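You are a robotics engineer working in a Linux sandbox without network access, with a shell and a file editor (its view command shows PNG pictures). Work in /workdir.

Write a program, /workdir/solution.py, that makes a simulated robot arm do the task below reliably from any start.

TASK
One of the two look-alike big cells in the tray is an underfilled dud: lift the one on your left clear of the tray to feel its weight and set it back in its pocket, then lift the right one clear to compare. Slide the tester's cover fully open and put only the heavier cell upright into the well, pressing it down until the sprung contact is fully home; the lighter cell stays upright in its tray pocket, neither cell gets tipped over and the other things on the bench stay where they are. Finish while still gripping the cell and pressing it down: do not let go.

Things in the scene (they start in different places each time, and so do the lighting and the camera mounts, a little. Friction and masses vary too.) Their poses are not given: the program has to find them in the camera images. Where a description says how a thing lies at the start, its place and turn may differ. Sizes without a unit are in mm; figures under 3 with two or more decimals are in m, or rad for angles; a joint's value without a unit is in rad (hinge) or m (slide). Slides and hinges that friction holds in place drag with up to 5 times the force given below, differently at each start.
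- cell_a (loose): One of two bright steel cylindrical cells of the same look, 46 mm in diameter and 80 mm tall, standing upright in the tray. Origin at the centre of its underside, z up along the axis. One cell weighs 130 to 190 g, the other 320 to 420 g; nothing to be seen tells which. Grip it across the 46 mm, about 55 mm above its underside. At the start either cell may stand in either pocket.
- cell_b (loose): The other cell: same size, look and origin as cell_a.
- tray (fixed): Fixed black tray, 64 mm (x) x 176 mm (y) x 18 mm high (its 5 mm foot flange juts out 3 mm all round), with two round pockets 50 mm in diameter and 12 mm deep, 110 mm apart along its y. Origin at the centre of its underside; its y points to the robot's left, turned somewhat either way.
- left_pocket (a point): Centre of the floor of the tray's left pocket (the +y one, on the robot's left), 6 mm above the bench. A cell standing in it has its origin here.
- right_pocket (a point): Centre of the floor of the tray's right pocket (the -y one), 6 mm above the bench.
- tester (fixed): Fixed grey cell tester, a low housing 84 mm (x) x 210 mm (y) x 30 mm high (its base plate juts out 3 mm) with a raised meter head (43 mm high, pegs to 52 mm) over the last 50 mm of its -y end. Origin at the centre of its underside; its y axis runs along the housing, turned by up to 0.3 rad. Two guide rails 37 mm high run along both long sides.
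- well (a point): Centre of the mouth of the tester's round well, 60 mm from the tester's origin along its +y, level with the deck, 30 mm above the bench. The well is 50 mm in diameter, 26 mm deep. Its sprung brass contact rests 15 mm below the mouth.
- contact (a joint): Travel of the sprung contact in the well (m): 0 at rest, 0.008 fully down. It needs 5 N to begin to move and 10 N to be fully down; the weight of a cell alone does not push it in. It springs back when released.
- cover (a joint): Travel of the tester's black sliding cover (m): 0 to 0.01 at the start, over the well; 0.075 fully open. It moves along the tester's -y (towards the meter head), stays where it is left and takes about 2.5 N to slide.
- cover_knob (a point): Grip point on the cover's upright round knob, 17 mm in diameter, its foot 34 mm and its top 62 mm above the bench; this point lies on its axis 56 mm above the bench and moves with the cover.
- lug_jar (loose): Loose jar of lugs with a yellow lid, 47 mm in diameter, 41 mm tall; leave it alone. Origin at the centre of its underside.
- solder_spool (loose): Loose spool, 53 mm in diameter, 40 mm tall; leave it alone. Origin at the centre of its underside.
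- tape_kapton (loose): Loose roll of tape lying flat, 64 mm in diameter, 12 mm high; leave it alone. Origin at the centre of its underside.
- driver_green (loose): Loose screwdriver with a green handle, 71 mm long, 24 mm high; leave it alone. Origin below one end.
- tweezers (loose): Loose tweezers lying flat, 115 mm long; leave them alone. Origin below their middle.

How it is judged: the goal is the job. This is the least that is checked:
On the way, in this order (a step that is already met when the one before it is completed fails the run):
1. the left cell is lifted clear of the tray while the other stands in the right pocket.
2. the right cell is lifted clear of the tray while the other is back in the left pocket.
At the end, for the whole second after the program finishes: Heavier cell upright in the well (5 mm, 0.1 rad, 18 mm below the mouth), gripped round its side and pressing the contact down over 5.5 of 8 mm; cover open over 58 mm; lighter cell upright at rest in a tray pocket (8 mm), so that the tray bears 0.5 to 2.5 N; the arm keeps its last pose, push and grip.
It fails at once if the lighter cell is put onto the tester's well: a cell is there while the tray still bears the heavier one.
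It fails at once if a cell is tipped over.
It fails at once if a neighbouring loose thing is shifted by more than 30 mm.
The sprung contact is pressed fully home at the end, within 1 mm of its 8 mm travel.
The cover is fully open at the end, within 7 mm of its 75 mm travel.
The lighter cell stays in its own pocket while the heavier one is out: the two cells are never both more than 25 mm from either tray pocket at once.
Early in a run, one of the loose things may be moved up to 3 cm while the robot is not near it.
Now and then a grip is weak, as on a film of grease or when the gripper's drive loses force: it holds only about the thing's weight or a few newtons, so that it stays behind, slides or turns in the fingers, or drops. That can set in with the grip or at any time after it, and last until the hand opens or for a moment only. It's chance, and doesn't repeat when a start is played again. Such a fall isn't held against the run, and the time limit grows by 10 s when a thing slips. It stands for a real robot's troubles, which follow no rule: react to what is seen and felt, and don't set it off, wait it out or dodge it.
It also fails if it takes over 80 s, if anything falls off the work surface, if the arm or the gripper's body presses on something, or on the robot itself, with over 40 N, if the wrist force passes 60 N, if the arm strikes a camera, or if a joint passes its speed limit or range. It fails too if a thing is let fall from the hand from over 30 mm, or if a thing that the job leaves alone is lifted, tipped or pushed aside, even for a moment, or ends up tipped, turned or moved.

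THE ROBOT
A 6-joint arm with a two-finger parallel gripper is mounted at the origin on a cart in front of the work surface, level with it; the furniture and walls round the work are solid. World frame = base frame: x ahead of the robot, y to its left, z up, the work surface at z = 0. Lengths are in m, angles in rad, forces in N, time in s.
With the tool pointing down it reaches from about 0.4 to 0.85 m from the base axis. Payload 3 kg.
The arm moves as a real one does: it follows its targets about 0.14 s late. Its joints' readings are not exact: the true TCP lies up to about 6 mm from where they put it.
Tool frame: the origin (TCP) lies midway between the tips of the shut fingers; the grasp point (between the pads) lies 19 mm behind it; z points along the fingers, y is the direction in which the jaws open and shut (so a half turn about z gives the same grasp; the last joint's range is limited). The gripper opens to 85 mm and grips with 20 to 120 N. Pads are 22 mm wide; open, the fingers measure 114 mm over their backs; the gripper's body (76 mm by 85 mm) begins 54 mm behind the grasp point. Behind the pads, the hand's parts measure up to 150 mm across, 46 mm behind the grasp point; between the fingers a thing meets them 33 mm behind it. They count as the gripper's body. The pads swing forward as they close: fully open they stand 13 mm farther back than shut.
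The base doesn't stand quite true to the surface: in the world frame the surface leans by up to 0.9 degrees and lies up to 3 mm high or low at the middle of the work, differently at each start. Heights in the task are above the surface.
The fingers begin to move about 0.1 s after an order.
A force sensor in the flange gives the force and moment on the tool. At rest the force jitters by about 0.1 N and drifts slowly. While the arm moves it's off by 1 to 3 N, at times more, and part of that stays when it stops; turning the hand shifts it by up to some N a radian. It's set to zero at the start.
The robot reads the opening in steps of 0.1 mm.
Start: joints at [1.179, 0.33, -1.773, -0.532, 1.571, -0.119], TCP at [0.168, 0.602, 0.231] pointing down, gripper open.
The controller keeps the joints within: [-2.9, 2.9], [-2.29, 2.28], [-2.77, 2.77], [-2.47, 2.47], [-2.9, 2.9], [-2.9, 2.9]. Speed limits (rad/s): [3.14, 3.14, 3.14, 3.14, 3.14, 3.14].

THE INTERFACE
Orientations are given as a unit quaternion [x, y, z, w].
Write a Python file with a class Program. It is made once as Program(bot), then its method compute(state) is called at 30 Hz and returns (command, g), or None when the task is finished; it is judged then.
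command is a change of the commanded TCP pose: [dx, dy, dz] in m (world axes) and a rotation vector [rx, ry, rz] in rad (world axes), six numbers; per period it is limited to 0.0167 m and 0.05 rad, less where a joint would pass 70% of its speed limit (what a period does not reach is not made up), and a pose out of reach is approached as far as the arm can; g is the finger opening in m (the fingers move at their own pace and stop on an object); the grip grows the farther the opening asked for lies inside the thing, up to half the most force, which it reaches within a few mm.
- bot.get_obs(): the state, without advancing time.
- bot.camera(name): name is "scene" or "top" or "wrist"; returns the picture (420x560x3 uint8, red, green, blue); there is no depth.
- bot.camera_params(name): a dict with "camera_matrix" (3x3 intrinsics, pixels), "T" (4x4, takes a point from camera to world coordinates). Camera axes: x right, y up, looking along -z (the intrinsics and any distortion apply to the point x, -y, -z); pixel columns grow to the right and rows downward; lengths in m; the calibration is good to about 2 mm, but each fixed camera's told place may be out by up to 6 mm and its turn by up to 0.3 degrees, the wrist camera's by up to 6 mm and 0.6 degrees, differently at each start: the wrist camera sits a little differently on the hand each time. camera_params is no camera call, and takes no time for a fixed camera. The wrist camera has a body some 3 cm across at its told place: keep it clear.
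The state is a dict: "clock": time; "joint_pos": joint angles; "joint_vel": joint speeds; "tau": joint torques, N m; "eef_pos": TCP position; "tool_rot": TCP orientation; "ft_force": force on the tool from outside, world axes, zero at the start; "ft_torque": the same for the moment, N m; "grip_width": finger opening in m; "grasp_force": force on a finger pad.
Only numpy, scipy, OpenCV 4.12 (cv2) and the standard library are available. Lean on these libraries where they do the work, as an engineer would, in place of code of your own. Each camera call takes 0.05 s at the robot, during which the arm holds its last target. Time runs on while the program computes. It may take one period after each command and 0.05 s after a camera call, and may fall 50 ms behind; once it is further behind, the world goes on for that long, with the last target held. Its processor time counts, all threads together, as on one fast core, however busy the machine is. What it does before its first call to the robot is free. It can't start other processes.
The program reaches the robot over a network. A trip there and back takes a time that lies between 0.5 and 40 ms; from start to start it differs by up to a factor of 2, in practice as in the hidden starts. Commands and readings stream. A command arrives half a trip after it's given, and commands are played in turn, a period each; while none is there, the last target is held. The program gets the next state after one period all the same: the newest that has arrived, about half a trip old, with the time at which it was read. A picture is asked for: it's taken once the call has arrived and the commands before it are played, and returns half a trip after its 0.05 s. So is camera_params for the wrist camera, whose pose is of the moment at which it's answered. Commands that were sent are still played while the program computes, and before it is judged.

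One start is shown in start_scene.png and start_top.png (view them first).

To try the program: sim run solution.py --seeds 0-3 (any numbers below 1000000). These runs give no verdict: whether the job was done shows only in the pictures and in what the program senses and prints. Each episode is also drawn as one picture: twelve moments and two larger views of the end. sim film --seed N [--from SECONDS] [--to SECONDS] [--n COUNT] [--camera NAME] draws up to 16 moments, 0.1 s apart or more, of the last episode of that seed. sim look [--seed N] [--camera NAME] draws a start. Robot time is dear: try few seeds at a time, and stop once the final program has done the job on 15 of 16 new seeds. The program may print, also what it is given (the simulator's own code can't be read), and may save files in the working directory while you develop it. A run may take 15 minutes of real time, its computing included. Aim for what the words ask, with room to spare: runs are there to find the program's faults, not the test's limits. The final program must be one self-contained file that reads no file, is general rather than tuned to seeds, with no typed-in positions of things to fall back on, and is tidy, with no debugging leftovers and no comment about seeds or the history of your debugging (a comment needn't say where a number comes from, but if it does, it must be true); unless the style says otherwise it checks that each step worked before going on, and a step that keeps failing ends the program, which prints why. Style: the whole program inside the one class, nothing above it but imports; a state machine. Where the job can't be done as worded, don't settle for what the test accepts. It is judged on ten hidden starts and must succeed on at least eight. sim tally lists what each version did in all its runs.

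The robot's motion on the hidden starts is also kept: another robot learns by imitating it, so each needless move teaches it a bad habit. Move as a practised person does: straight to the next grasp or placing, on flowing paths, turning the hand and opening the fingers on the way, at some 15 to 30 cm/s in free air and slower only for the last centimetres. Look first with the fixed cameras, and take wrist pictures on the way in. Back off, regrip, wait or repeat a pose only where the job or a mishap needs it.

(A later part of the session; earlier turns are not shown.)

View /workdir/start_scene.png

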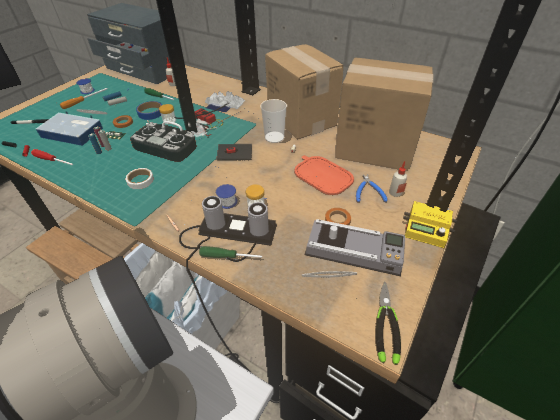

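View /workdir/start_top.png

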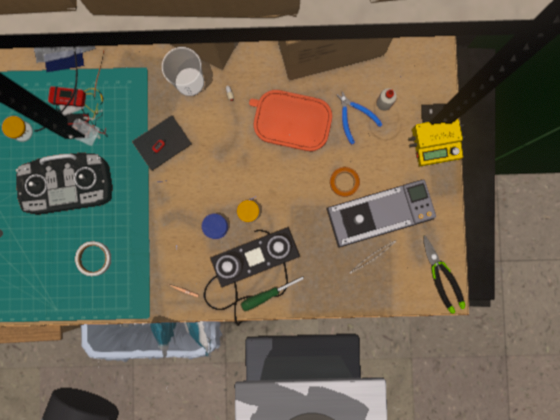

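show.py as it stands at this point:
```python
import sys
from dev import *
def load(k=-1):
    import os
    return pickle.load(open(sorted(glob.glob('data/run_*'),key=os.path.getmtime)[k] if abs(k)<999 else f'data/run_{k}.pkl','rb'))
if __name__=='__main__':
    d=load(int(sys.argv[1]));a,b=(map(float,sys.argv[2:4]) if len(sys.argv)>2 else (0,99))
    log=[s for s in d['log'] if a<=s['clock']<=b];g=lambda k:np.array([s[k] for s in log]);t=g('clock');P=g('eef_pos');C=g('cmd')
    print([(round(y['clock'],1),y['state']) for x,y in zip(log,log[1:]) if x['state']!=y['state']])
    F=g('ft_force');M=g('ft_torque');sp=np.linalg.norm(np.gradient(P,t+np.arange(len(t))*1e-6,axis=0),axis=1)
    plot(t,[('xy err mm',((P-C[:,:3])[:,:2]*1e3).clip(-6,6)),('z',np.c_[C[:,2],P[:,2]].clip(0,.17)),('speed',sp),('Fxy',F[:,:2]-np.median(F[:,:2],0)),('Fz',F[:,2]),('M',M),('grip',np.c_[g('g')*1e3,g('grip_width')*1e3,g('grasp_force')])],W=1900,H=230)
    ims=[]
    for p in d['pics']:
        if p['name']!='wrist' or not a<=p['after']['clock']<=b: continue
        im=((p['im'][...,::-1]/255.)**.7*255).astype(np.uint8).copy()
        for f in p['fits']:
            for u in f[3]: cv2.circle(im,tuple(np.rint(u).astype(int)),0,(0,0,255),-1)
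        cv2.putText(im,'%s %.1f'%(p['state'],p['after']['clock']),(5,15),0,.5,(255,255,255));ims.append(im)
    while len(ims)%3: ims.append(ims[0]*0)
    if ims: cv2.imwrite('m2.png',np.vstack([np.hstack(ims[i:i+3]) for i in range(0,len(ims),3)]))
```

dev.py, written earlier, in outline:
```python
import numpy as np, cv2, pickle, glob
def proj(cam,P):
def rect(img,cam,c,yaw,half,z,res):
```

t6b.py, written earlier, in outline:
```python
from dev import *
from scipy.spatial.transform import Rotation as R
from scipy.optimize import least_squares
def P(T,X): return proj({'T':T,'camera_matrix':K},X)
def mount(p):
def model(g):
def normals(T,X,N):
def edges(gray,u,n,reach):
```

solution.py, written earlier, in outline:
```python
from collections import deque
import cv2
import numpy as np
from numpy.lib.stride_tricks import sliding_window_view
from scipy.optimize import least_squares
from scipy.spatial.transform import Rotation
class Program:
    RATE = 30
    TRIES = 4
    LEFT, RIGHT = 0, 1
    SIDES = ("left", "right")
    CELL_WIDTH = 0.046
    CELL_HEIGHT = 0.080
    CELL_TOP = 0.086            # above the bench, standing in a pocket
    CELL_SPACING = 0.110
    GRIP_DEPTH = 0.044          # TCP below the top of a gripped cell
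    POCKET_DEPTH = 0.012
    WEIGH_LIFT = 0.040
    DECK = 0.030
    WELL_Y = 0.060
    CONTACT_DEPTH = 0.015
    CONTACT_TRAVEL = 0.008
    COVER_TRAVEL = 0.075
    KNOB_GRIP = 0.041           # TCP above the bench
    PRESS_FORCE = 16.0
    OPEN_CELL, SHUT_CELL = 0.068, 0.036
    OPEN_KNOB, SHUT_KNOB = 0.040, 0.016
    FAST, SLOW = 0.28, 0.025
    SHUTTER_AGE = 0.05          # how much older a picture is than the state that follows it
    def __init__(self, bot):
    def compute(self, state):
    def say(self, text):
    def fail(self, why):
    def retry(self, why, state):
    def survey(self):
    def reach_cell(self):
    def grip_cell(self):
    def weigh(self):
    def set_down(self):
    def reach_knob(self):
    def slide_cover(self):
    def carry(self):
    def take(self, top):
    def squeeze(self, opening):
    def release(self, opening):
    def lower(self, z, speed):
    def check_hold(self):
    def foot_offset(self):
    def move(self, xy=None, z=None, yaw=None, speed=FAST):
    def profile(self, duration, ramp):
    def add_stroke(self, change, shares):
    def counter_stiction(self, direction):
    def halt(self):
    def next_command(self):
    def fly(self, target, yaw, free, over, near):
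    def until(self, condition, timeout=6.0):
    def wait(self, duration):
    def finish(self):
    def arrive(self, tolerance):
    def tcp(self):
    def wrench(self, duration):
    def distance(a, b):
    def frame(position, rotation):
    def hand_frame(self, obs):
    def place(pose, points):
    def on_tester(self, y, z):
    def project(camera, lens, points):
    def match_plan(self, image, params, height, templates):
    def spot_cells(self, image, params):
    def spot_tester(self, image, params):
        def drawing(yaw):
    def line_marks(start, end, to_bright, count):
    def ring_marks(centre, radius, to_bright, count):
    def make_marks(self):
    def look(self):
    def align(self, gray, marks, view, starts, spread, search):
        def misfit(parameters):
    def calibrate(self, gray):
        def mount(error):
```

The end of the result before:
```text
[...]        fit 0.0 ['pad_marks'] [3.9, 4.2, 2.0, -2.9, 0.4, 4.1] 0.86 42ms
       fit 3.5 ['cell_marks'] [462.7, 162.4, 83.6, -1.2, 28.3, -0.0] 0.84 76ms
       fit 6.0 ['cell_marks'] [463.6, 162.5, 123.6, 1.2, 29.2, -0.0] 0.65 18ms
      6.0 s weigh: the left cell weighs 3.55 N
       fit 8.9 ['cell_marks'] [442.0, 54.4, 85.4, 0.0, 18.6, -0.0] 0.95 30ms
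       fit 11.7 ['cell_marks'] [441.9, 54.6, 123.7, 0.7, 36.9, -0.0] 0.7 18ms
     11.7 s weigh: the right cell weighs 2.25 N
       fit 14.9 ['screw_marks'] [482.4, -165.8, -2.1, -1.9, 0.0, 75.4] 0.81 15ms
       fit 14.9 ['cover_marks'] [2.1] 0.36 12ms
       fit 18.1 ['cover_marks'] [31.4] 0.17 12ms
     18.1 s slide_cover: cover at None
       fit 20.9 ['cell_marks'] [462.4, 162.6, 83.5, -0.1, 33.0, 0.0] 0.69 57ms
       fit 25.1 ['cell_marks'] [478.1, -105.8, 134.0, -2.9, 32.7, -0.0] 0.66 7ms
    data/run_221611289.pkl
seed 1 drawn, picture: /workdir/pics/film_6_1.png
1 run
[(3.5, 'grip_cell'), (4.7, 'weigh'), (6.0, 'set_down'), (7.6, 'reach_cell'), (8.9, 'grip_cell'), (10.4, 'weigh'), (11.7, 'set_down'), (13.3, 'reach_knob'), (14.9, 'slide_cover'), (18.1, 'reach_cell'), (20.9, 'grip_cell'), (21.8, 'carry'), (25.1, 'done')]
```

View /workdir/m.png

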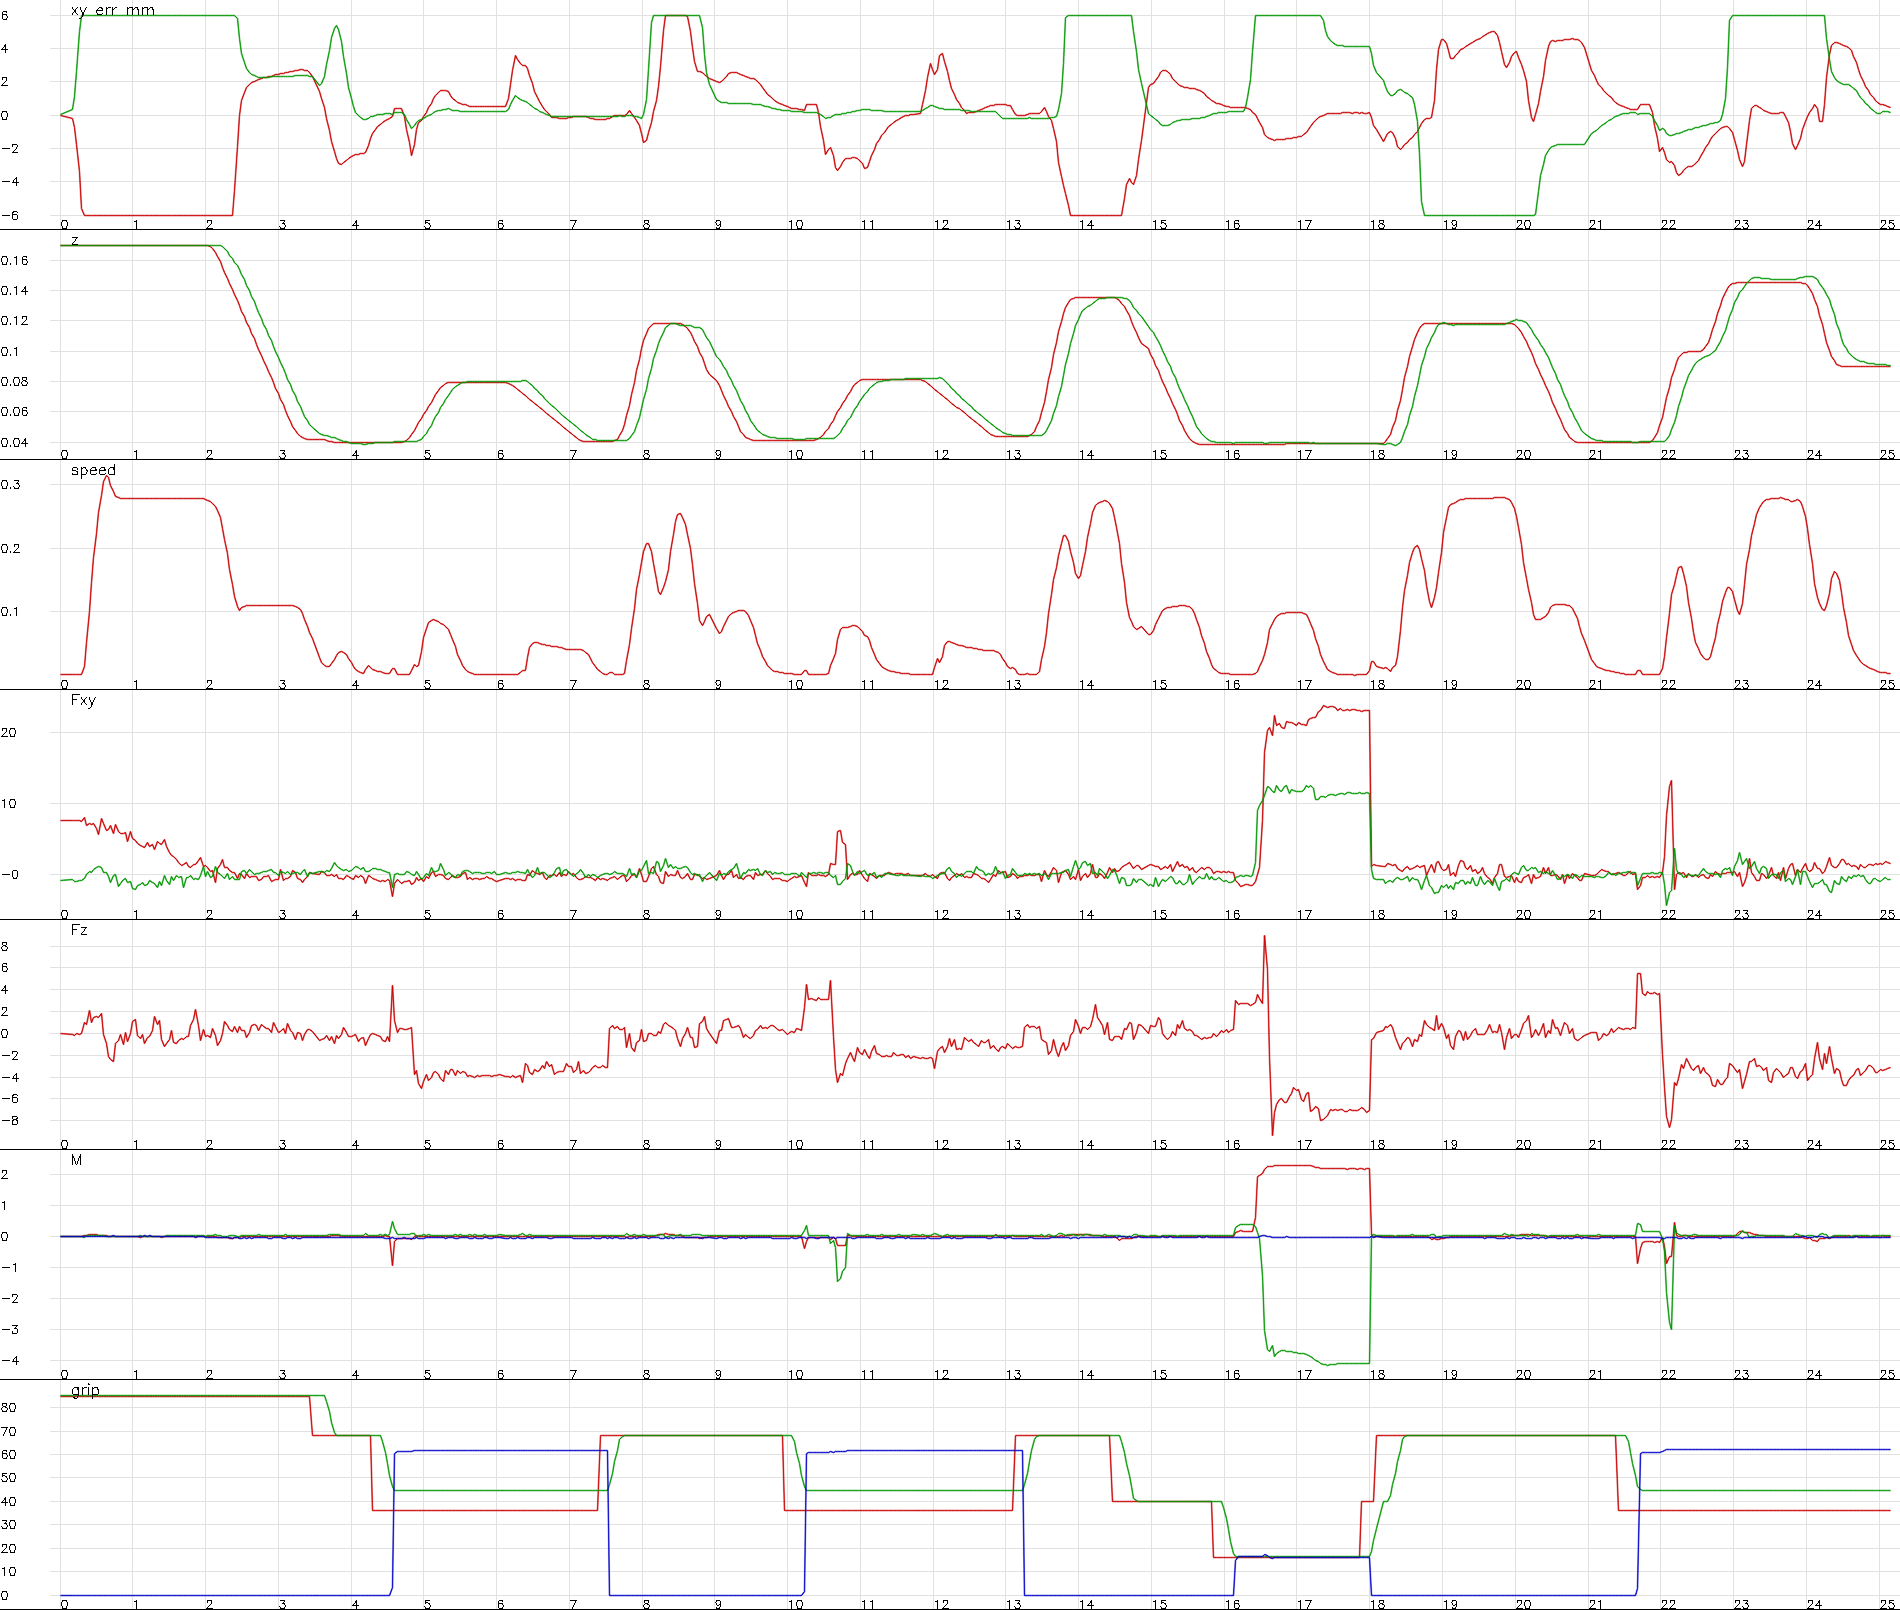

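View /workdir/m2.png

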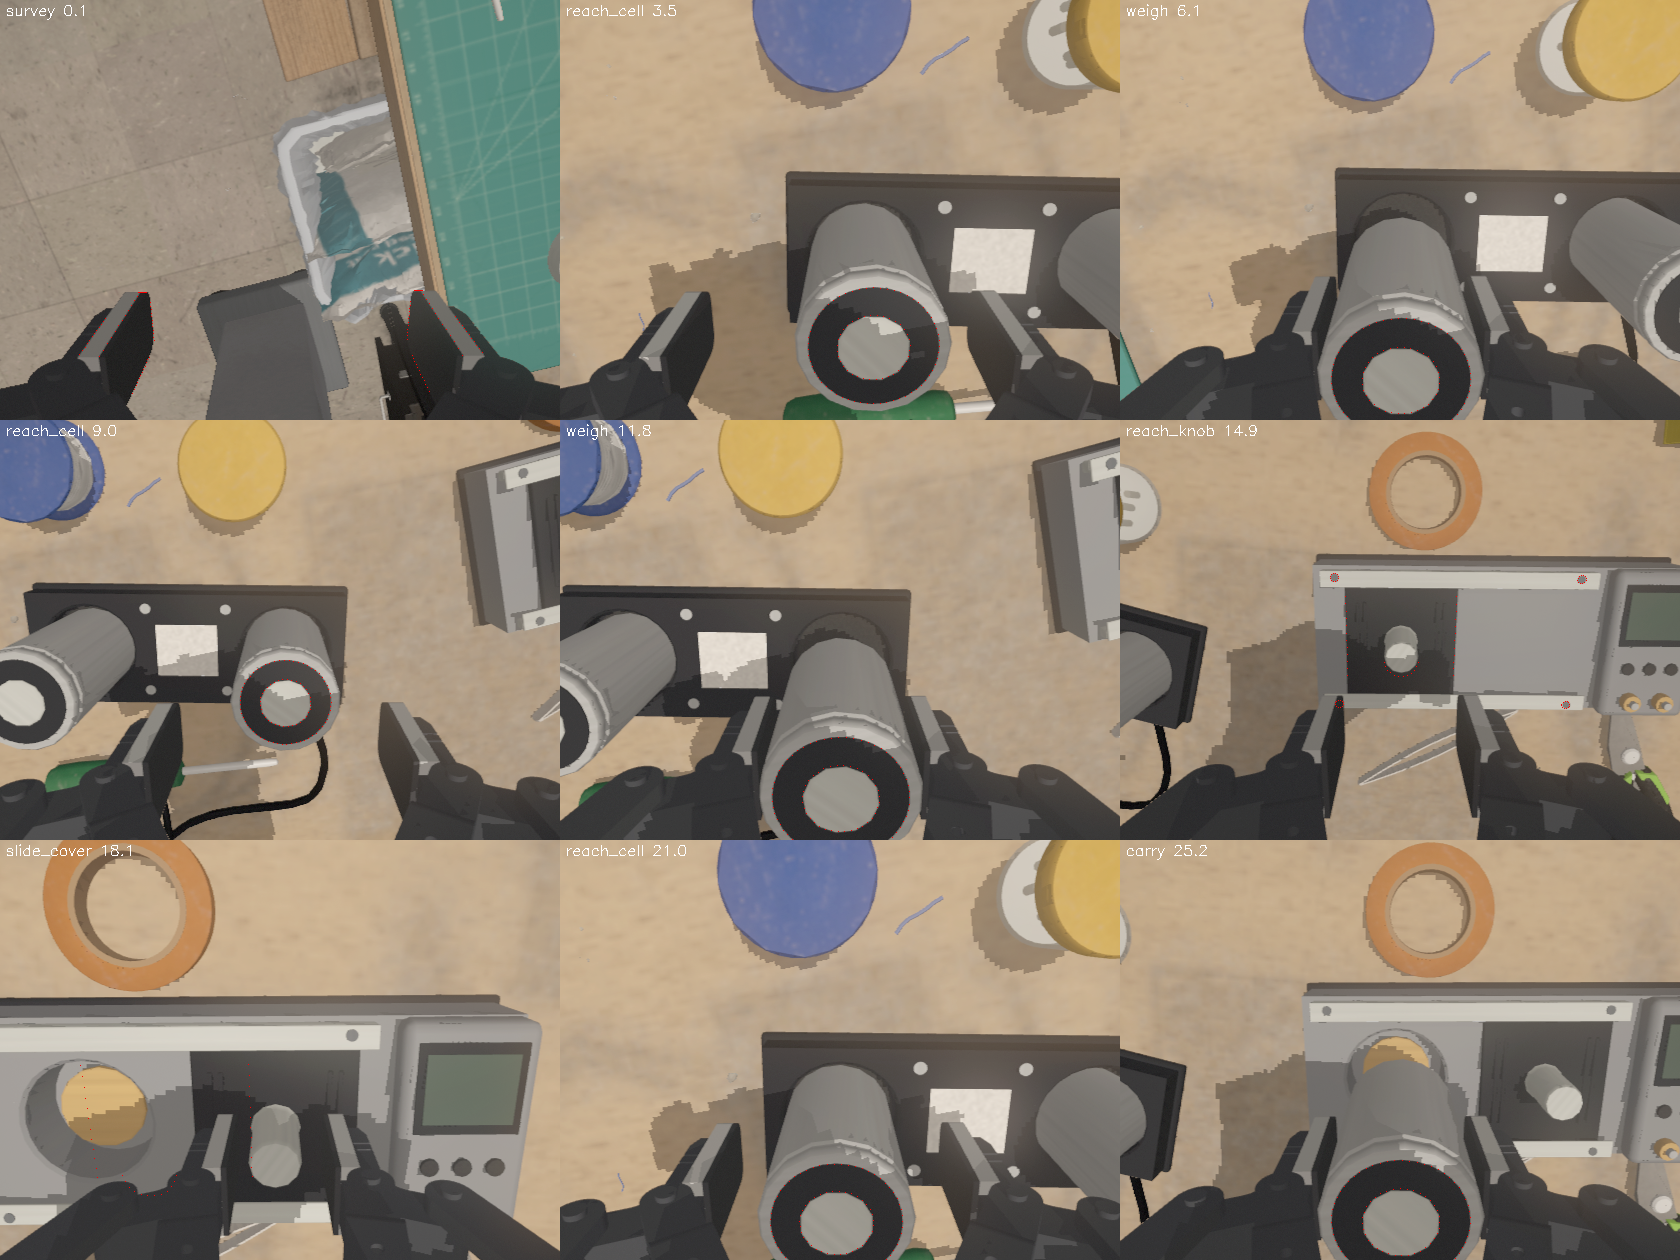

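```bash
cd /workdir; cat > t10.py <<'E'
from show import *
from solution import Program
from scipy.optimize import least_squares
from scipy.spatial.transform import Rotation as R
d=load();p=Program(None);K=p.lens=d['params']['wrist']['camera_matrix'];p.mount=d['mount']
W=[x for x in d['pics'] if x['name']=='wrist']
T=np.array([482.3,-165.3,-.8,0,0,76])/1e3
o=[]
for k in (6,8):
  for z in (.015,.03,.037):
    cam={'T':p.hand_frame(W[k]['after'])@p.mount,'camera_matrix':K}
    c=p.place(T,np.array([0,.06,z]));im=rect(W[k]['im'],cam,c,T[5],(.045,.045),c[2],.00015)
    im=((im/255.)**.7*255).astype(np.uint8)
    for r in ((.018,) if z==.015 else (.025,.028) if z==.03 else ()): 
        for a in np.arange(0,6.28,.15): cv2.circle(im,(int(300+r/.00015*np.cos(a)),int(300+r/.00015*np.sin(a))),1,(255,0,0),-1)
    o.append(im)
cv2.imwrite('m.png',np.vstack([np.hstack(o[:3]),np.hstack(o[3:])])[...,::-1])
# cover
D=[pickle.load(open(f,'rb')) for f in sorted(glob.glob('data/p1_*'))]
_,im,_,st=D[0][1][5];cam={'T':p.hand_frame(st)@p.mount,'camera_matrix':K}
for z,x in ((.034,.02),(.034,-.018),(.062,0),(.037,.0365)):
    ys=np.arange(-.06,.11,.0001);u=proj(cam,p.place(T,np.c_[0*ys+x,ys,0*ys+z])).astype(np.float32)
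    v=cv2.remap(im.mean(2).astype(np.float32),u[None],None,cv2.INTER_LINEAR)[0];dv=np.abs(v[6:]-v[:-6])
    from scipy.signal import find_peaks
    print(z,x,ys[3:-3][find_peaks(dv,15,distance=15)[0]]*1e3)
E
python3 t10.py
cat > t11.py <<'E'
from dev import *
from scipy.optimize import least_squares
Pp=[0.3619,0.3148,0.232,0.2269,0.2755,0.0742]
def fk(q,p=Pp):
    a=q[:,1];b=a-q[:,2];c=b+q[:,3]
    r=p[0]*np.sin(a)+p[1]*np.sin(b)+p[2]*np.sin(c)+p[3]*np.cos(c);z=p[4]+p[0]*np.cos(a)+p[1]*np.cos(b)+p[2]*np.cos(c)-p[3]*np.sin(c)
    return np.c_[r*np.cos(q[:,0])-p[5]*np.sin(q[:,0]),r*np.sin(q[:,0])+p[5]*np.cos(q[:,0]),z]
def ik(C,p=Pp):
    r=np.sqrt(C[:,0]**2+C[:,1]**2-p[5]**2);q1=np.arctan2(C[:,1],C[:,0])-np.arctan2(p[5],r)
    r=r-p[2];z=C[:,2]-p[4]+p[3];q3=-np.arccos((r*r+z*z-p[0]**2-p[1]**2)/(2*p[0]*p[1]))
    q2=np.arctan2(r,z)-np.arctan2(-p[1]*np.sin(q3),p[0]+p[1]*np.cos(q3));return np.c_[q1,q2,q3,np.pi/2-q2+q3]
def sim(qt,q0,I0,par,n=8):
    # quasi-static joints: delay, first-order filter, PI, dry friction
    dl,tf,ti=par[:3];band=np.asarray(par[3:7]);dt=1/30/n;t=np.arange(len(qt)*n)*dt
    u=np.stack([np.interp(t-dl,np.arange(len(qt))/30,qt[:,j]) for j in range(4)],1)
    f=q0.copy();q=q0.copy();I=I0*band;out=[]
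    for k in range(len(t)):
        if k%n==0: out.append(q.copy())
        f=f+(u[k]-f)*dt/tf;I=I+(f-q)*dt/ti
        q=np.clip(q,f+I-band,f+I+band)
    return np.array(out)
if __name__=='__main__':
    log=pickle.load(open('data/p2.pkl','rb'));g=lambda k:np.array([s[k] for s in log]);t=g('clock');C=np.cumsum(g('cmd'),0)[:,:3]
    i=np.searchsorted(t,4.7);j=np.searchsorted(t,14.5);qt=ik(C-C[i]+g('eef_pos')[i])[i:j];q=g('joint_pos')[i:j,:4];qt+=q[0]-qt[0]
    I0=np.array([-1,1,-1,-1.])
    r=least_squares(lambda p:(sim(qt,q[0],I0,p)-q).ravel()*1e3,[.07,.07,.25,.004,.004,.004,.004],x_scale=[.05,.05,.1,.003,.003,.003,.003],diff_step=1e-3)
    print(r.x,np.abs(r.fun).max(),r.fun.std(),np.abs(fk(sim(qt,q[0],I0,r.x))-fk(q)).max(0))
E
python3 t11.py
```

View /workdir/m.png

```text
0.034 0.02 [-49.   27.6  88.7]
0.034 -0.018 [-50.1  22.   29.6  51.   61.7  88.2]
0.062 0 [-51.  -48.1 -33.1  33.4  50.3  65.5  85. ]
0.037 0.0365 [-59.1 -48.3 -45.8 -38.6 -34.2  90.7  94.8 100.3]
[0.0945 0.0838 0.2169 0.0038 0.0055 0.0055 0.0055] 1.281567480353657 0.24362599249585343 [0.0002 0.0006 0.0007]
```

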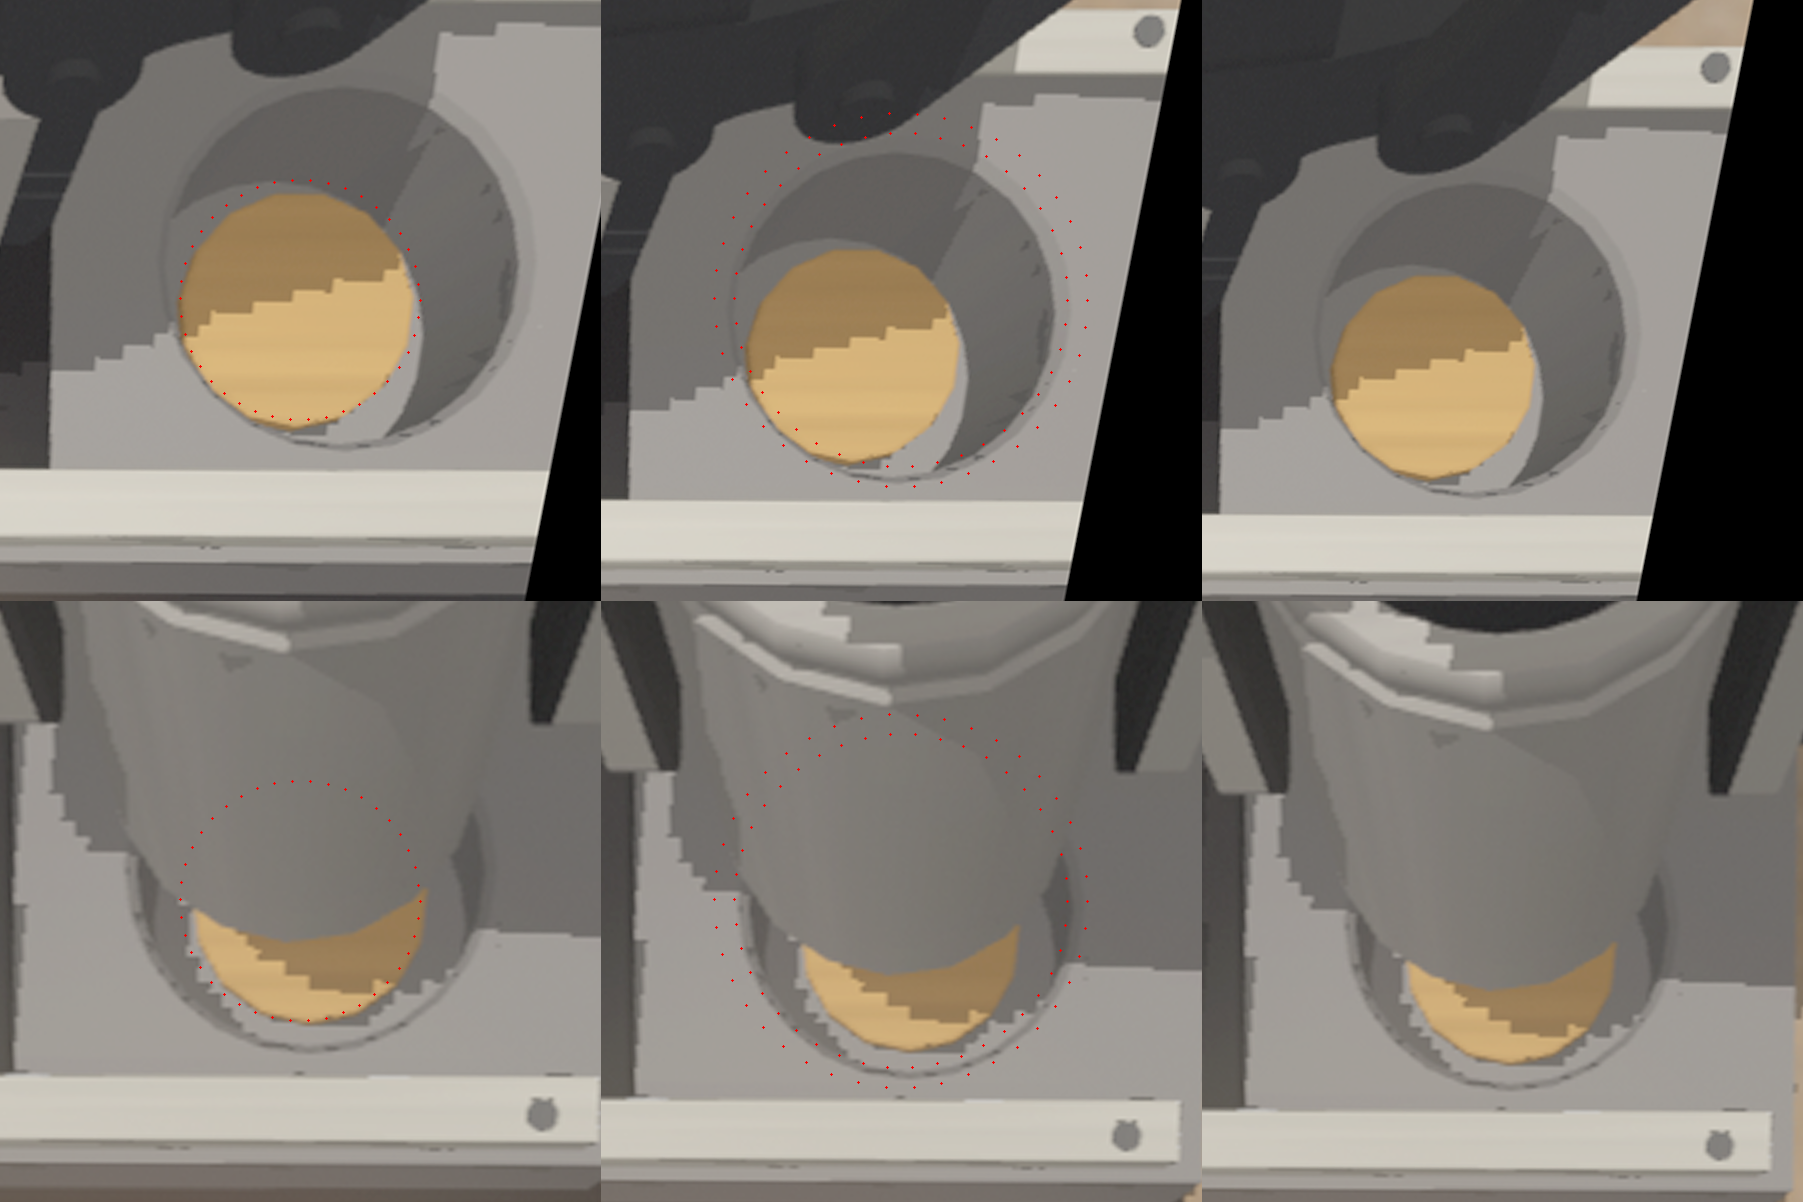

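```bash
cd /workdir; cat > t12.py <<'E'
from t11 import *
par=[0.0945,0.0838,0.2169,0.0038,0.0055,0.0055,0.0055]
def prof(T,ramp):
    t=(np.arange(round(T*30))+.5)/30;s=np.sin(np.pi/2*np.clip(np.minimum(t,t[::-1])/min(ramp,T/2),0,1))**2;return s/s.sum()
def run(p,r,sg,v,z0):
    n=55;C=np.tile([r,0.1,z0],(n,1));ramp=.15+1.5*v;w=np.cumsum(prof(.04/v+ramp,ramp));w=np.r_[0,w,np.ones(n)][:n]
    C[:,2]+=sg*.04*w;t=np.arange(n)/30
    k=np.interp(t,[0,.067,p[2]],[0,1,1])*np.exp(-np.clip(t-p[2],0,9)/.22)
    u=C[0,:2]/np.linalg.norm(C[0,:2]);C[:,:2]+=sg*p[0]*k[:,None]*u;C[:,2]+=sg*p[1]*k
    qt=ik(C);q=sim(qt,qt[0],sg*np.array([0,1,-1,-1.]),par,4);P=fk(q);return (P[:,:2]-P[0,:2])@u*1e3,P[:,2]
cases=[(r,sg,v,z0) for r in (.40,.46,.53) for sg,v,z0 in ((1,.04,.042),(-1,.04,.082))]
print([np.abs(run([0,0,.1],*c)[0]).max().round(2) for c in cases])
for f,x0 in ((lambda p:p,[.002,.001,.15]),(lambda p:[p[0],0,p[1]],[.002,.15])):
    r=least_squares(lambda p:np.concatenate([run(f(p),*c)[0] for c in cases]),x0,x_scale=x0,diff_step=1e-2);print(r.x,[np.abs(run(f(r.x),*c)[0]).max().round(2) for c in cases]);print(run(f(r.x),*cases[2])[0].round(1));print((run(f(r.x),*cases[2])[1]*1e3).round(1))
E
python3 t12.py
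cat > ba.py <<'E'
from show import *
from solution import Program
from scipy.optimize import least_squares
from scipy.spatial.transform import Rotation as R
import t6b
p=Program(None);K0=t6b.K;p.lens=K0;p.told_mount=t6b.T0
G=lambda im:cv2.GaussianBlur(cv2.cvtColor(im,cv2.COLOR_RGB2GRAY).astype(np.float32),(0,0),.6)
def edges(gray,px,reach=2.5):
    on,al,br=px.swapaxes(0,1);n=(al-on)[:,::-1]*[1,-1];n*=(np.sign(((br-on)*n).sum(1))/np.linalg.norm(n,axis=1))[:,None]
    e,s=t6b.edges(gray,on,n,reach);ok=(s>8)&((e>3)&(e<[556,416])).all(1)&(abs(((e-on)*n).sum(1))<reach-.3);return e,n,ok
D=[pickle.load(open(f,'rb')) for f in sorted(glob.glob('data/p1_*'))];d=load(221611289);W=[x for x in d['pics'] if x['name']=='wrist']
obs=[];objs=[];mounts=[]
for s,(log,pics) in enumerate(D):
    c=p.spot_cells(*pics[1][1:3]);p.tester=p.spot_tester(*pics[1][1:3]);p.calibrate(G(pics[2][1]))
    mounts.append(np.r_[p.mount[:3,3]-t6b.T0[:3,3],R.from_matrix(p.mount[:3,:3]@t6b.T0[:3,:3].T).as_rotvec()])
    for k in (2,3,4): obs.append((s,'pad',None,np.eye(4),*edges(G(pics[k][1]),p.project(p.mount,K0,p.pad_marks))))
    V=[(q[1],p.hand_frame(q[3])) for q in pics];extra=lambda ks:[(W[k]['im'],p.hand_frame(W[k]['after'])) for k in ks] if s==0 else []
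    for side,views in ((0,V[2:4]+extra([1])),(1,V[2:3])):
        for im,H in views:
            q=p.find_cell(G(im),H,c[side],.025);obs.append((s,'cell',len(objs),H,*edges(G(im),p.viewer(H)(q,p.cell_marks))))
        objs.append(q)
    p.tester[:3]+=q[:3]-c[1];p.tester[2]=0;p.tester=p.find_tester(G(V[4][0]),V[4][1])
    for im,H in V[4:7]+extra([6,8]):
        obs.append((s,'screw',len(objs),H,*edges(G(im),p.viewer(H)(p.tester,p.screw_marks),4)))
    for im,H in extra([6,8]):
        f=im.astype(np.float32);ch=cv2.GaussianBlur(200*(f[...,0]-f[...,2])/(f[...,0]+10),(0,0),.6)
        obs.append((s,'brass',len(objs),H,*edges(ch,p.viewer(H)(p.tester,p.ring_marks((.0005,.06,.015),.0175,-.001,48)),6)))
    objs.append(p.tester)
names='f cx cy k1 r_in r_out z_in sx sy0 sy1 rs rb padz padx'.split()
g0=np.array([0,0,0,0,10.2,18.3,0,36.5,-37,93,2.3,17.5,0,0.]);gs=np.array([.02,2,2,.05,1,1,1,1,2,2,.5,1,1,.5])
def res(x,gs):
    g=x[:14];M=x[14:26].reshape(2,6);O=x[26:].reshape(-1,6);r=p.ring_marks
    X=dict(pad=p.pad_marks[:,0]+np.array([g[13],0,g[12]])/1e3,cell=np.vstack([r((0,0,g[6]),g[4],1,36),r((0,0,0),g[5],1,60)])[:,0]/1e3,
      screw=np.vstack([r((a,b,37),g[10],1,12) for a in (-g[7],g[7]) for b in g[8:10]])[:,0]/1e3,brass=r((0,60,15),g[11],1,48)[:,0]/1e3);out=[]
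    for s,kind,o,H,e,n,ok in obs:
        u=p.project(H@t6b.mount(M[s]),np.eye(3),X[kind] if o is None else p.place(O[o],X[kind]))
        u=u*(1+g[3]*(u*u).sum(1))[:,None]*K0[0,0]*(1+g[0])+K0[:2,2]+g[1:3];out.append(((u-e)*n).sum(1)[ok]/.3)
    return np.concatenate(out+[(g-g0)/gs,(M/np.repeat([.004,.004],3)).ravel(),(O[:,3:5]/.01).ravel(),(O[:,5]-np.array(objs)[:,5])])
x0=np.r_[g0,np.ravel(mounts),np.ravel(objs)]
for fix in ([],[3],[0,1,2,3]):
    s=gs.copy();s[fix]=1e-6
    r=least_squares(res,x0,args=(s,),loss='cauchy',x_scale=np.r_[s,np.full(len(x0)-14,.003)]);print(round(r.cost,1),dict(zip(names,r.x[:14].round(3).tolist())));print((r.x[14:].reshape(-1,6)*1e3).round(1))
E
python3 ba.py
```

```text
[np.float64(2.87), np.float64(3.03), np.float64(2.77), np.float64(2.85), np.float64(2.53), np.float64(2.52)]
[ 0.0048 -0.      0.0001] [np.float64(1.42), np.float64(1.08), np.float64(1.24), np.float64(0.81), np.float64(1.25), np.float64(0.72)]
[ 0.   0.   0.   0.  -0.1 -0.2 -0.2 -0.2 -0.4 -1.1 -1.2 -0.9 -0.6 -0.4 -0.2 -0.   0.1  0.2  0.3  0.3  0.3  0.3  0.3  0.2  0.1  0.  -0.1 -0.3 -0.4 -0.6 -0.5
 -0.4 -0.3 -0.3 -0.2 -0.2 -0.2 -0.2 -0.1 -0.1 -0.1 -0.1 -0.1 -0.1 -0.1 -0.  -0.  -0.  -0.  -0.  -0.  -0.  -0.  -0.  -0. ]
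[42.  42.  42.  42.  41.8 41.6 41.6 41.5 41.  40.2 40.8 42.5 44.2 46.  47.7 49.4 51.  52.6 54.2 55.7 57.2 58.6 60.  61.4 62.8 64.2 65.5 66.8 68.1 69.4 70.8
 72.2 73.6 75.  76.4 77.7 78.9 79.9 80.6 81.2 81.5 81.7 81.8 81.9 82.  82.  82.  82.  82.  82.  82.  82.  82.  82.  82. ]
[0.0036 0.0885] [np.float64(1.5), np.float64(1.13), np.float64(1.29), np.float64(0.88), np.float64(1.13), np.float64(0.62)]
[ 0.   0.   0.   0.  -0.  -0.1 -0.1 -0.1 -0.6 -1.1 -1.3 -1.  -0.7 -0.4 -0.2 -0.   0.1  0.2  0.3  0.3  0.4  0.3  0.3  0.2  0.2  0.1 -0.1 -0.2 -0.4 -0.5 -0.5
 -0.4 -0.3 -0.3 -0.2 -0.2 -0.2 -0.1 -0.1 -0.1 -0.1 -0.1 -0.1 -0.1 -0.1 -0.  -0.  -0.  -0.  -0.  -0.  -0.  -0.  -0.  -0. ]
[42.  42.  42.  42.  41.9 41.8 41.7 41.7 41.1 40.3 40.7 42.4 44.1 45.9 47.6 49.3 50.9 52.5 54.1 55.6 57.1 58.6 60.  61.4 62.8 64.2 65.5 66.8 68.1 69.4 70.8
 72.2 73.6 75.  76.4 77.7 78.9 79.9 80.6 81.2 81.5 81.7 81.8 81.9 82.  82.  82.  82.  82.  82.  82.  82.  82.  82.  82. ]
518.9 {'f': 0.016, 'cx': 1.6, 'cy': -4.543, 'k1': 0.022, 'r_in': 10.391, 'r_out': 19.114, 'z_in': 0.539, 'sx': 36.666, 'sy0': -39.812, 'sy1': 92.213, 'rs': 2.17, 'rb': 17.777, 'padz': 0.177, 'padx': -0.011}
[[   4.6    3.4   -1.9   -8.6   14.4   -1.1]
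 [   5.5   -3.1   -1.   -14.5   13.4    1. ]
 [ 459.6  162.3   77.7   -7.6   14.5   12.9]
 [ 459.9   76.6  130.9    2.8   11.1  681.5]
 [ 481.7 -164.3   -4.6   -6.1    0.1   77.7]
 [ 444.   205.9   85.8    3.3   16.5 -197.7]
 [ 465.9  102.6   90.6    6.8    2.9  294.4]
 [ 500.7 -134.6   -3.3    8.6  -10.9  277.6]]
525.4 {'f': 0.012, 'cx': 0.04, 'cy': -7.606, 'k1': 0.0, 'r_in': 10.427, 'r_out': 19.179, 'z_in': 0.53, 'sx': 36.702, 'sy0': -39.895, 'sy1': 92.097, 'rs': 2.174, 'rb': 17.858, 'padz': 0.121, 'padx': 0.02}
[[   4.4    3.6   -1.1   -5.1   21.     0.7]
 [   5.3   -3.1   -0.3  -11.1   20.4    2.4]
 [ 459.4  162.3   77.4   -6.5   18.6   73.3]
 [ 456.7   73.1  123.6    4.4    9.7 -618.8]
 [ 481.9 -164.3   -3.9   -5.5   -2.8   77. ]
 [ 443.9  205.8   85.6    4.    16.8 -210.3]
 [ 463.6   97.3   82.1    1.4   -1.4   77.7]
 [ 500.9 -134.5   -2.7    8.1  -13.9  277.3]]
551.3 {'f': 0.0, 'cx': -0.0, 'cy': -0.0, 'k1': 0.0, 'r_in': 10.506, 'r_out': 19.325, 'z_in': 0.518, 'sx': 36.564, 'sy0': -39.926, 'sy1': 92.24, 'rs': 2.174, 'rb': 18.205, 'padz': -0.179, 'padx': 0.128}
[[   4.1    3.6    0.8   -4.9    1.8    0.8]
 [   5.1   -3.     1.8  -10.9    0.6    2.5]
 [ 459.1  162.3   77.1   -4.6   32.4  101. ]
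 [ 460.6   77.2  133.3   -1.9   24.7 -696.1]
 [ 481.2 -164.4   -3.3   -6.6   17.8   77.1]
 [ 443.5  205.7   85.3    1.1   27.2 -215. ]
 [ 466.   102.4   92.    -5.2    9.4  324.6]
 [ 500.2 -134.8   -2.1    6.     6.7  277.2]]
```

```bash
cd /workdir; sed -i 's/(O\[:,5\]-np.array(objs)\[:,5\])\])/(O[:,5]-np.array(objs)[:,5])*np.where(np.array(objs)[:,2]>.05,1e5,10)])/' ba.py; python3 ba.py
cat > t13.py <<'E'
exec(open('t12.py').read().split("print([np")[0])
for p in ([.003,.002,.1],[.004,.002,.1],[.004,.003,.1],[.005,.003,.1],[.005,.004,.1],[.006,.005,.07],[.004,.002,.15],[.003,.002,.2]):
    print(p,[float(np.abs(run(p,*c)[0]).max().round(2)) for c in cases],(run(p,*cases[2])[1].min()*1e3-42).round(2));print(run(p,*cases[2])[0][:22].round(1))
E
python3 t13.py
```

```text
531.4 {'f': 0.015, 'cx': 1.466, 'cy': -4.048, 'k1': 0.021, 'r_in': 10.325, 'r_out': 18.994, 'z_in': 0.569, 'sx': 36.65, 'sy0': -39.747, 'sy1': 92.249, 'rs': 2.167, 'rb': 17.765, 'padz': 0.095, 'padx': -0.014}
[[   4.4    3.5   -1.9   -8.    14.6   -0.7]
 [   5.8   -3.2   -0.6  -14.6    9.4    0.9]
 [ 460.   162.3   78.4   -7.5   17.3   -0. ]
 [ 439.3   54.3   80.3    5.8   20.1   -0. ]
 [ 481.9 -164.3   -4.4   -5.1    0.4   77.3]
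 [ 442.9  205.5   83.9    2.3   10.2   -0. ]
 [ 463.3   97.6   82.1    5.7    9.5    0. ]
 [ 500.3 -134.8   -3.2    8.    -6.5  277.6]]
538.3 {'f': 0.012, 'cx': 0.962, 'cy': -7.516, 'k1': 0.0, 'r_in': 10.317, 'r_out': 18.975, 'z_in': 0.544, 'sx': 36.568, 'sy0': -39.044, 'sy1': 92.549, 'rs': 2.159, 'rb': 17.692, 'padz': 0.067, 'padx': -0.016}
[[   4.1    3.6   -1.5   -6.8   23.    -0.1]
 [   5.5   -3.2   -0.1  -13.4   17.9    1.2]
 [ 460.   162.3   78.4   -8.2   18.9   -0. ]
 [ 440.1   54.7   82.5   -2.1   10.    -0. ]
 [ 482.5 -164.6   -3.    -2.2   -3.5   76.5]
 [ 443.   205.6   83.9    2.6    9.    -0. ]
 [ 463.9   98.3   84.1    0.5   -0.     0. ]
 [ 501.  -135.1   -2.1    6.9  -10.6  277.9]]
562.2 {'f': 0.0, 'cx': 0.0, 'cy': -0.0, 'k1': 0.0, 'r_in': 10.385, 'r_out': 19.104, 'z_in': 0.555, 'sx': 36.47, 'sy0': -39.462, 'sy1': 92.485, 'rs': 2.164, 'rb': 18.162, 'padz': -0.227, 'padx': 0.118}
[[   3.9    3.7    0.6   -4.6    3.4    1.1]
 [   5.3   -3.1    2.   -11.5   -1.8    2.2]
 [ 459.6  162.3   77.8   -5.7   33.6   -0. ]
 [ 439.    53.6   80.8   -3.3   30.2   -0. ]
 [ 481.5 -164.6   -2.8   -2.7   18.6   75.9]
 [ 442.5  205.4   83.5    0.9   20.3   -0. ]
 [ 463.3   97.    82.9   -5.3   13.8    0. ]
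 [ 500.1 -135.2   -1.7    5.5   10.8  277.3]]
[0.003, 0.002, 0.1] [1.64, 1.95, 1.89, 1.74, 1.94, 1.21] -1.61
[ 0.   0.   0.   0.   0.   0.  -0.2 -1.3 -1.9 -1.8 -1.4 -1.1 -0.8 -0.6 -0.5 -0.4 -0.3 -0.2 -0.2 -0.2 -0.2 -0.1]
[0.004, 0.002, 0.1] [1.96, 1.4, 1.47, 0.61, 1.16, 0.42] -1.79
[ 0.   0.   0.   0.   0.   0.  -0.6 -1.5 -1.3 -0.8 -0.4 -0.2  0.1  0.3  0.5  0.6  0.8  0.9  0.9  1.   1.   1. ]
[0.004, 0.003, 0.1] [1.88, 1.87, 2.0, 1.2, 1.17, 0.48] -1.99
[ 0.   0.   0.   0.   0.   0.  -1.2 -2.  -1.2 -0.6 -0.3 -0.1  0.2  0.4  0.5  0.7  0.8  0.9  1.   1.   1.   1. ]
[0.005, 0.003, 0.1] [2.19, 1.61, 2.17, 0.82, 2.37, 1.13] -1.97
[ 0.   0.   0.   0.   0.   0.  -1.6 -1.1 -0.3  0.2  0.5  0.8  1.   1.3  1.5  1.7  1.9  2.   2.1  2.1  2.2  2.2]
[0.005, 0.004, 0.1] [2.11, 1.85, 2.17, 1.3, 2.38, 1.24] -2.22
[ 0.   0.   0.   0.   0.  -0.1 -2.2 -1.  -0.2  0.3  0.6  0.8  1.1  1.3  1.5  1.7  1.9  2.   2.1  2.1  2.2  2.2]
[0.006, 0.005, 0.07] [2.46, 1.31, 2.6, 1.31, 2.84, 1.66] -1.92
[ 0.   0.   0.   0.   0.  -0.7 -1.8 -0.5  0.3  0.7  0.9  1.2  1.5  1.7  1.9  2.1  2.3  2.4  2.5  2.6  2.6  2.6]
[0.004, 0.002, 0.15] [1.84, 1.32, 1.74, 0.55, 1.94, 0.79] -1.69
[ 0.   0.   0.   0.   0.   0.  -0.6 -1.4 -1.  -0.3  0.1  0.4  0.6  0.8  1.1  1.3  1.4  1.6  1.6  1.7  1.7  1.7]
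[0.003, 0.002, 0.2] [1.84, 2.07, 2.08, 1.53, 1.5, 0.75] -1.65
[ 0.   0.   0.   0.   0.   0.  -0.2 -1.4 -2.1 -1.2 -0.6 -0.2  0.   0.2  0.4  0.5  0.7  0.8  0.9  0.9  0.9  0.9]
```

```bash
cd /workdir; cat >> ba.py <<'E'
x=r.x;O=x[26:].reshape(-1,6);M=x[14:26].reshape(2,6)
for s,kind,o,H,e,n,ok in obs:
    if kind!='screw': continue
    C=H@t6b.mount(M[s]);out=[]
    for k in range(4):
        m=ok[12*k:12*k+12]
        if m.sum()<9: out.append(None);continue
        u=e[12*k:12*k+12][m];dd=(np.c_[u,np.ones(len(u))]@np.linalg.inv(K0).T*[1,-1,-1])@C[:3,:3].T
        Rm=R.from_rotvec(O[o,3:]).as_matrix();dd=dd@Rm;c=(C[:3,3]-O[o,:3])@Rm;P=(c+dd*((.037-c[2])/dd[:,2])[:,None])[:,:2]*1e3
        a=np.linalg.lstsq(np.c_[2*P,np.ones(len(P))],(P*P).sum(1),rcond=None)[0];out.append(a[:2].round(1).tolist())
    print(s,H[2,3].round(3),out)
E
python3 ba.py | tail -8
cat > t13.py <<'E'
src=open('t12.py').read().split("print([np")[0].replace("qt=ik(C);","pit=sg*p[3]*k;W=C.copy();W[:,:2]+=(.2269*pit)[:,None]*u;W[:,2]+=.232*pit;qt=ik(W);qt[:,3]+=pit;")
exec(src)
for f in (.5,.7,.85,1):
    p=[.0063*f,.0071*f,.067,-.011*f]
    print(p,[float(np.abs(run(p,*c)[0]).max().round(2)) for c in cases],(run(p,*cases[2])[1].min()*1e3-42).round(2));print(run(p,*cases[2])[0][:22].round(1));print((run(p,*cases[2])[1][:22]*1e3).round(1))
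E
python3 t13.py
```

```text
0 0.141 [[-36.3, -39.5], [-36.4, 92.3], [36.5, -39.5], [36.4, 92.2]]
0 0.086 [[-36.6, -39.4], None, [36.4, -39.4], [36.4, 92.6]]
0 0.086 [[-36.5, -39.5], [-36.5, 92.5], [36.6, -39.5], [36.5, 92.5]]
0 0.039 [None, [-36.5, 92.8], [36.7, -39.2], None]
0 0.091 [[-36.4, -39.5], None, [36.5, -39.5], [36.4, 92.4]]
1 0.14 [[-36.6, -39.7], [-36.6, 92.3], [36.3, -39.8], [36.4, 92.3]]
1 0.086 [[-36.4, -39.4], None, [36.5, -39.4], [36.4, 92.5]]
1 0.086 [[-36.5, -39.4], [-36.4, 92.6], [36.6, -39.5], [36.5, 92.6]]
[0.00315, 0.00355, 0.067, -0.0055] [1.36, 1.46, 1.29, 1.32, 1.09, 1.14] 0.0
[ 0.   0.   0.   0.   0.   0.   0.   0.  -0.1 -0.   0.   0.   0.1  0.1  0.1  0.1  0.   0.  -0.1 -0.1 -0.2 -0.3]
[42.  42.  42.  42.  42.  42.  42.  42.  42.5 43.5 44.6 45.9 47.1 48.4 49.7 51.1 52.4 53.7 55.  56.3 57.7 59. ]
[0.00441, 0.00497, 0.067, -0.007699999999999999] [0.54, 0.85, 0.46, 0.73, 0.32, 0.67] 0.0
[ 0.   0.   0.   0.   0.   0.   0.  -0.1 -0.1 -0.1 -0.   0.   0.   0.   0.1  0.   0.  -0.  -0.1 -0.1 -0.2 -0.3]
[42.  42.  42.  42.  42.  42.  42.  42.2 43.1 44.1 45.2 46.3 47.6 48.8 50.1 51.3 52.6 53.9 55.2 56.5 57.8 59.1]
[0.0053549999999999995, 0.006035, 0.067, -0.009349999999999999] [0.23, 0.78, 0.26, 0.57, 0.35, 0.55] 0.0
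[ 0.   0.   0.   0.   0.   0.   0.  -0.1 -0.1 -0.1 -0.   0.1  0.2  0.2  0.3  0.3  0.2  0.2  0.2  0.2  0.2  0.1]
[42.  42.  42.  42.  42.  42.  42.  42.6 43.5 44.5 45.6 46.7 47.9 49.2 50.4 51.7 52.9 54.2 55.5 56.8 58.1 59.4]
[0.0063, 0.0071, 0.067, -0.011] [0.86, 1.11, 0.9, 1.12, 1.0, 1.15] 0.0
[ 0.   0.   0.   0.   0.   0.  -0.1 -0.1  0.1  0.5  0.8  0.9  0.9  0.9  0.9  0.9  0.9  0.8  0.8  0.7  0.6  0.6]
[42.  42.  42.  42.  42.  42.  42.1 43.1 44.1 45.2 46.3 47.5 48.6 49.8 51.  52.2 53.4 54.7 55.9 57.2 58.4 59.7]
```

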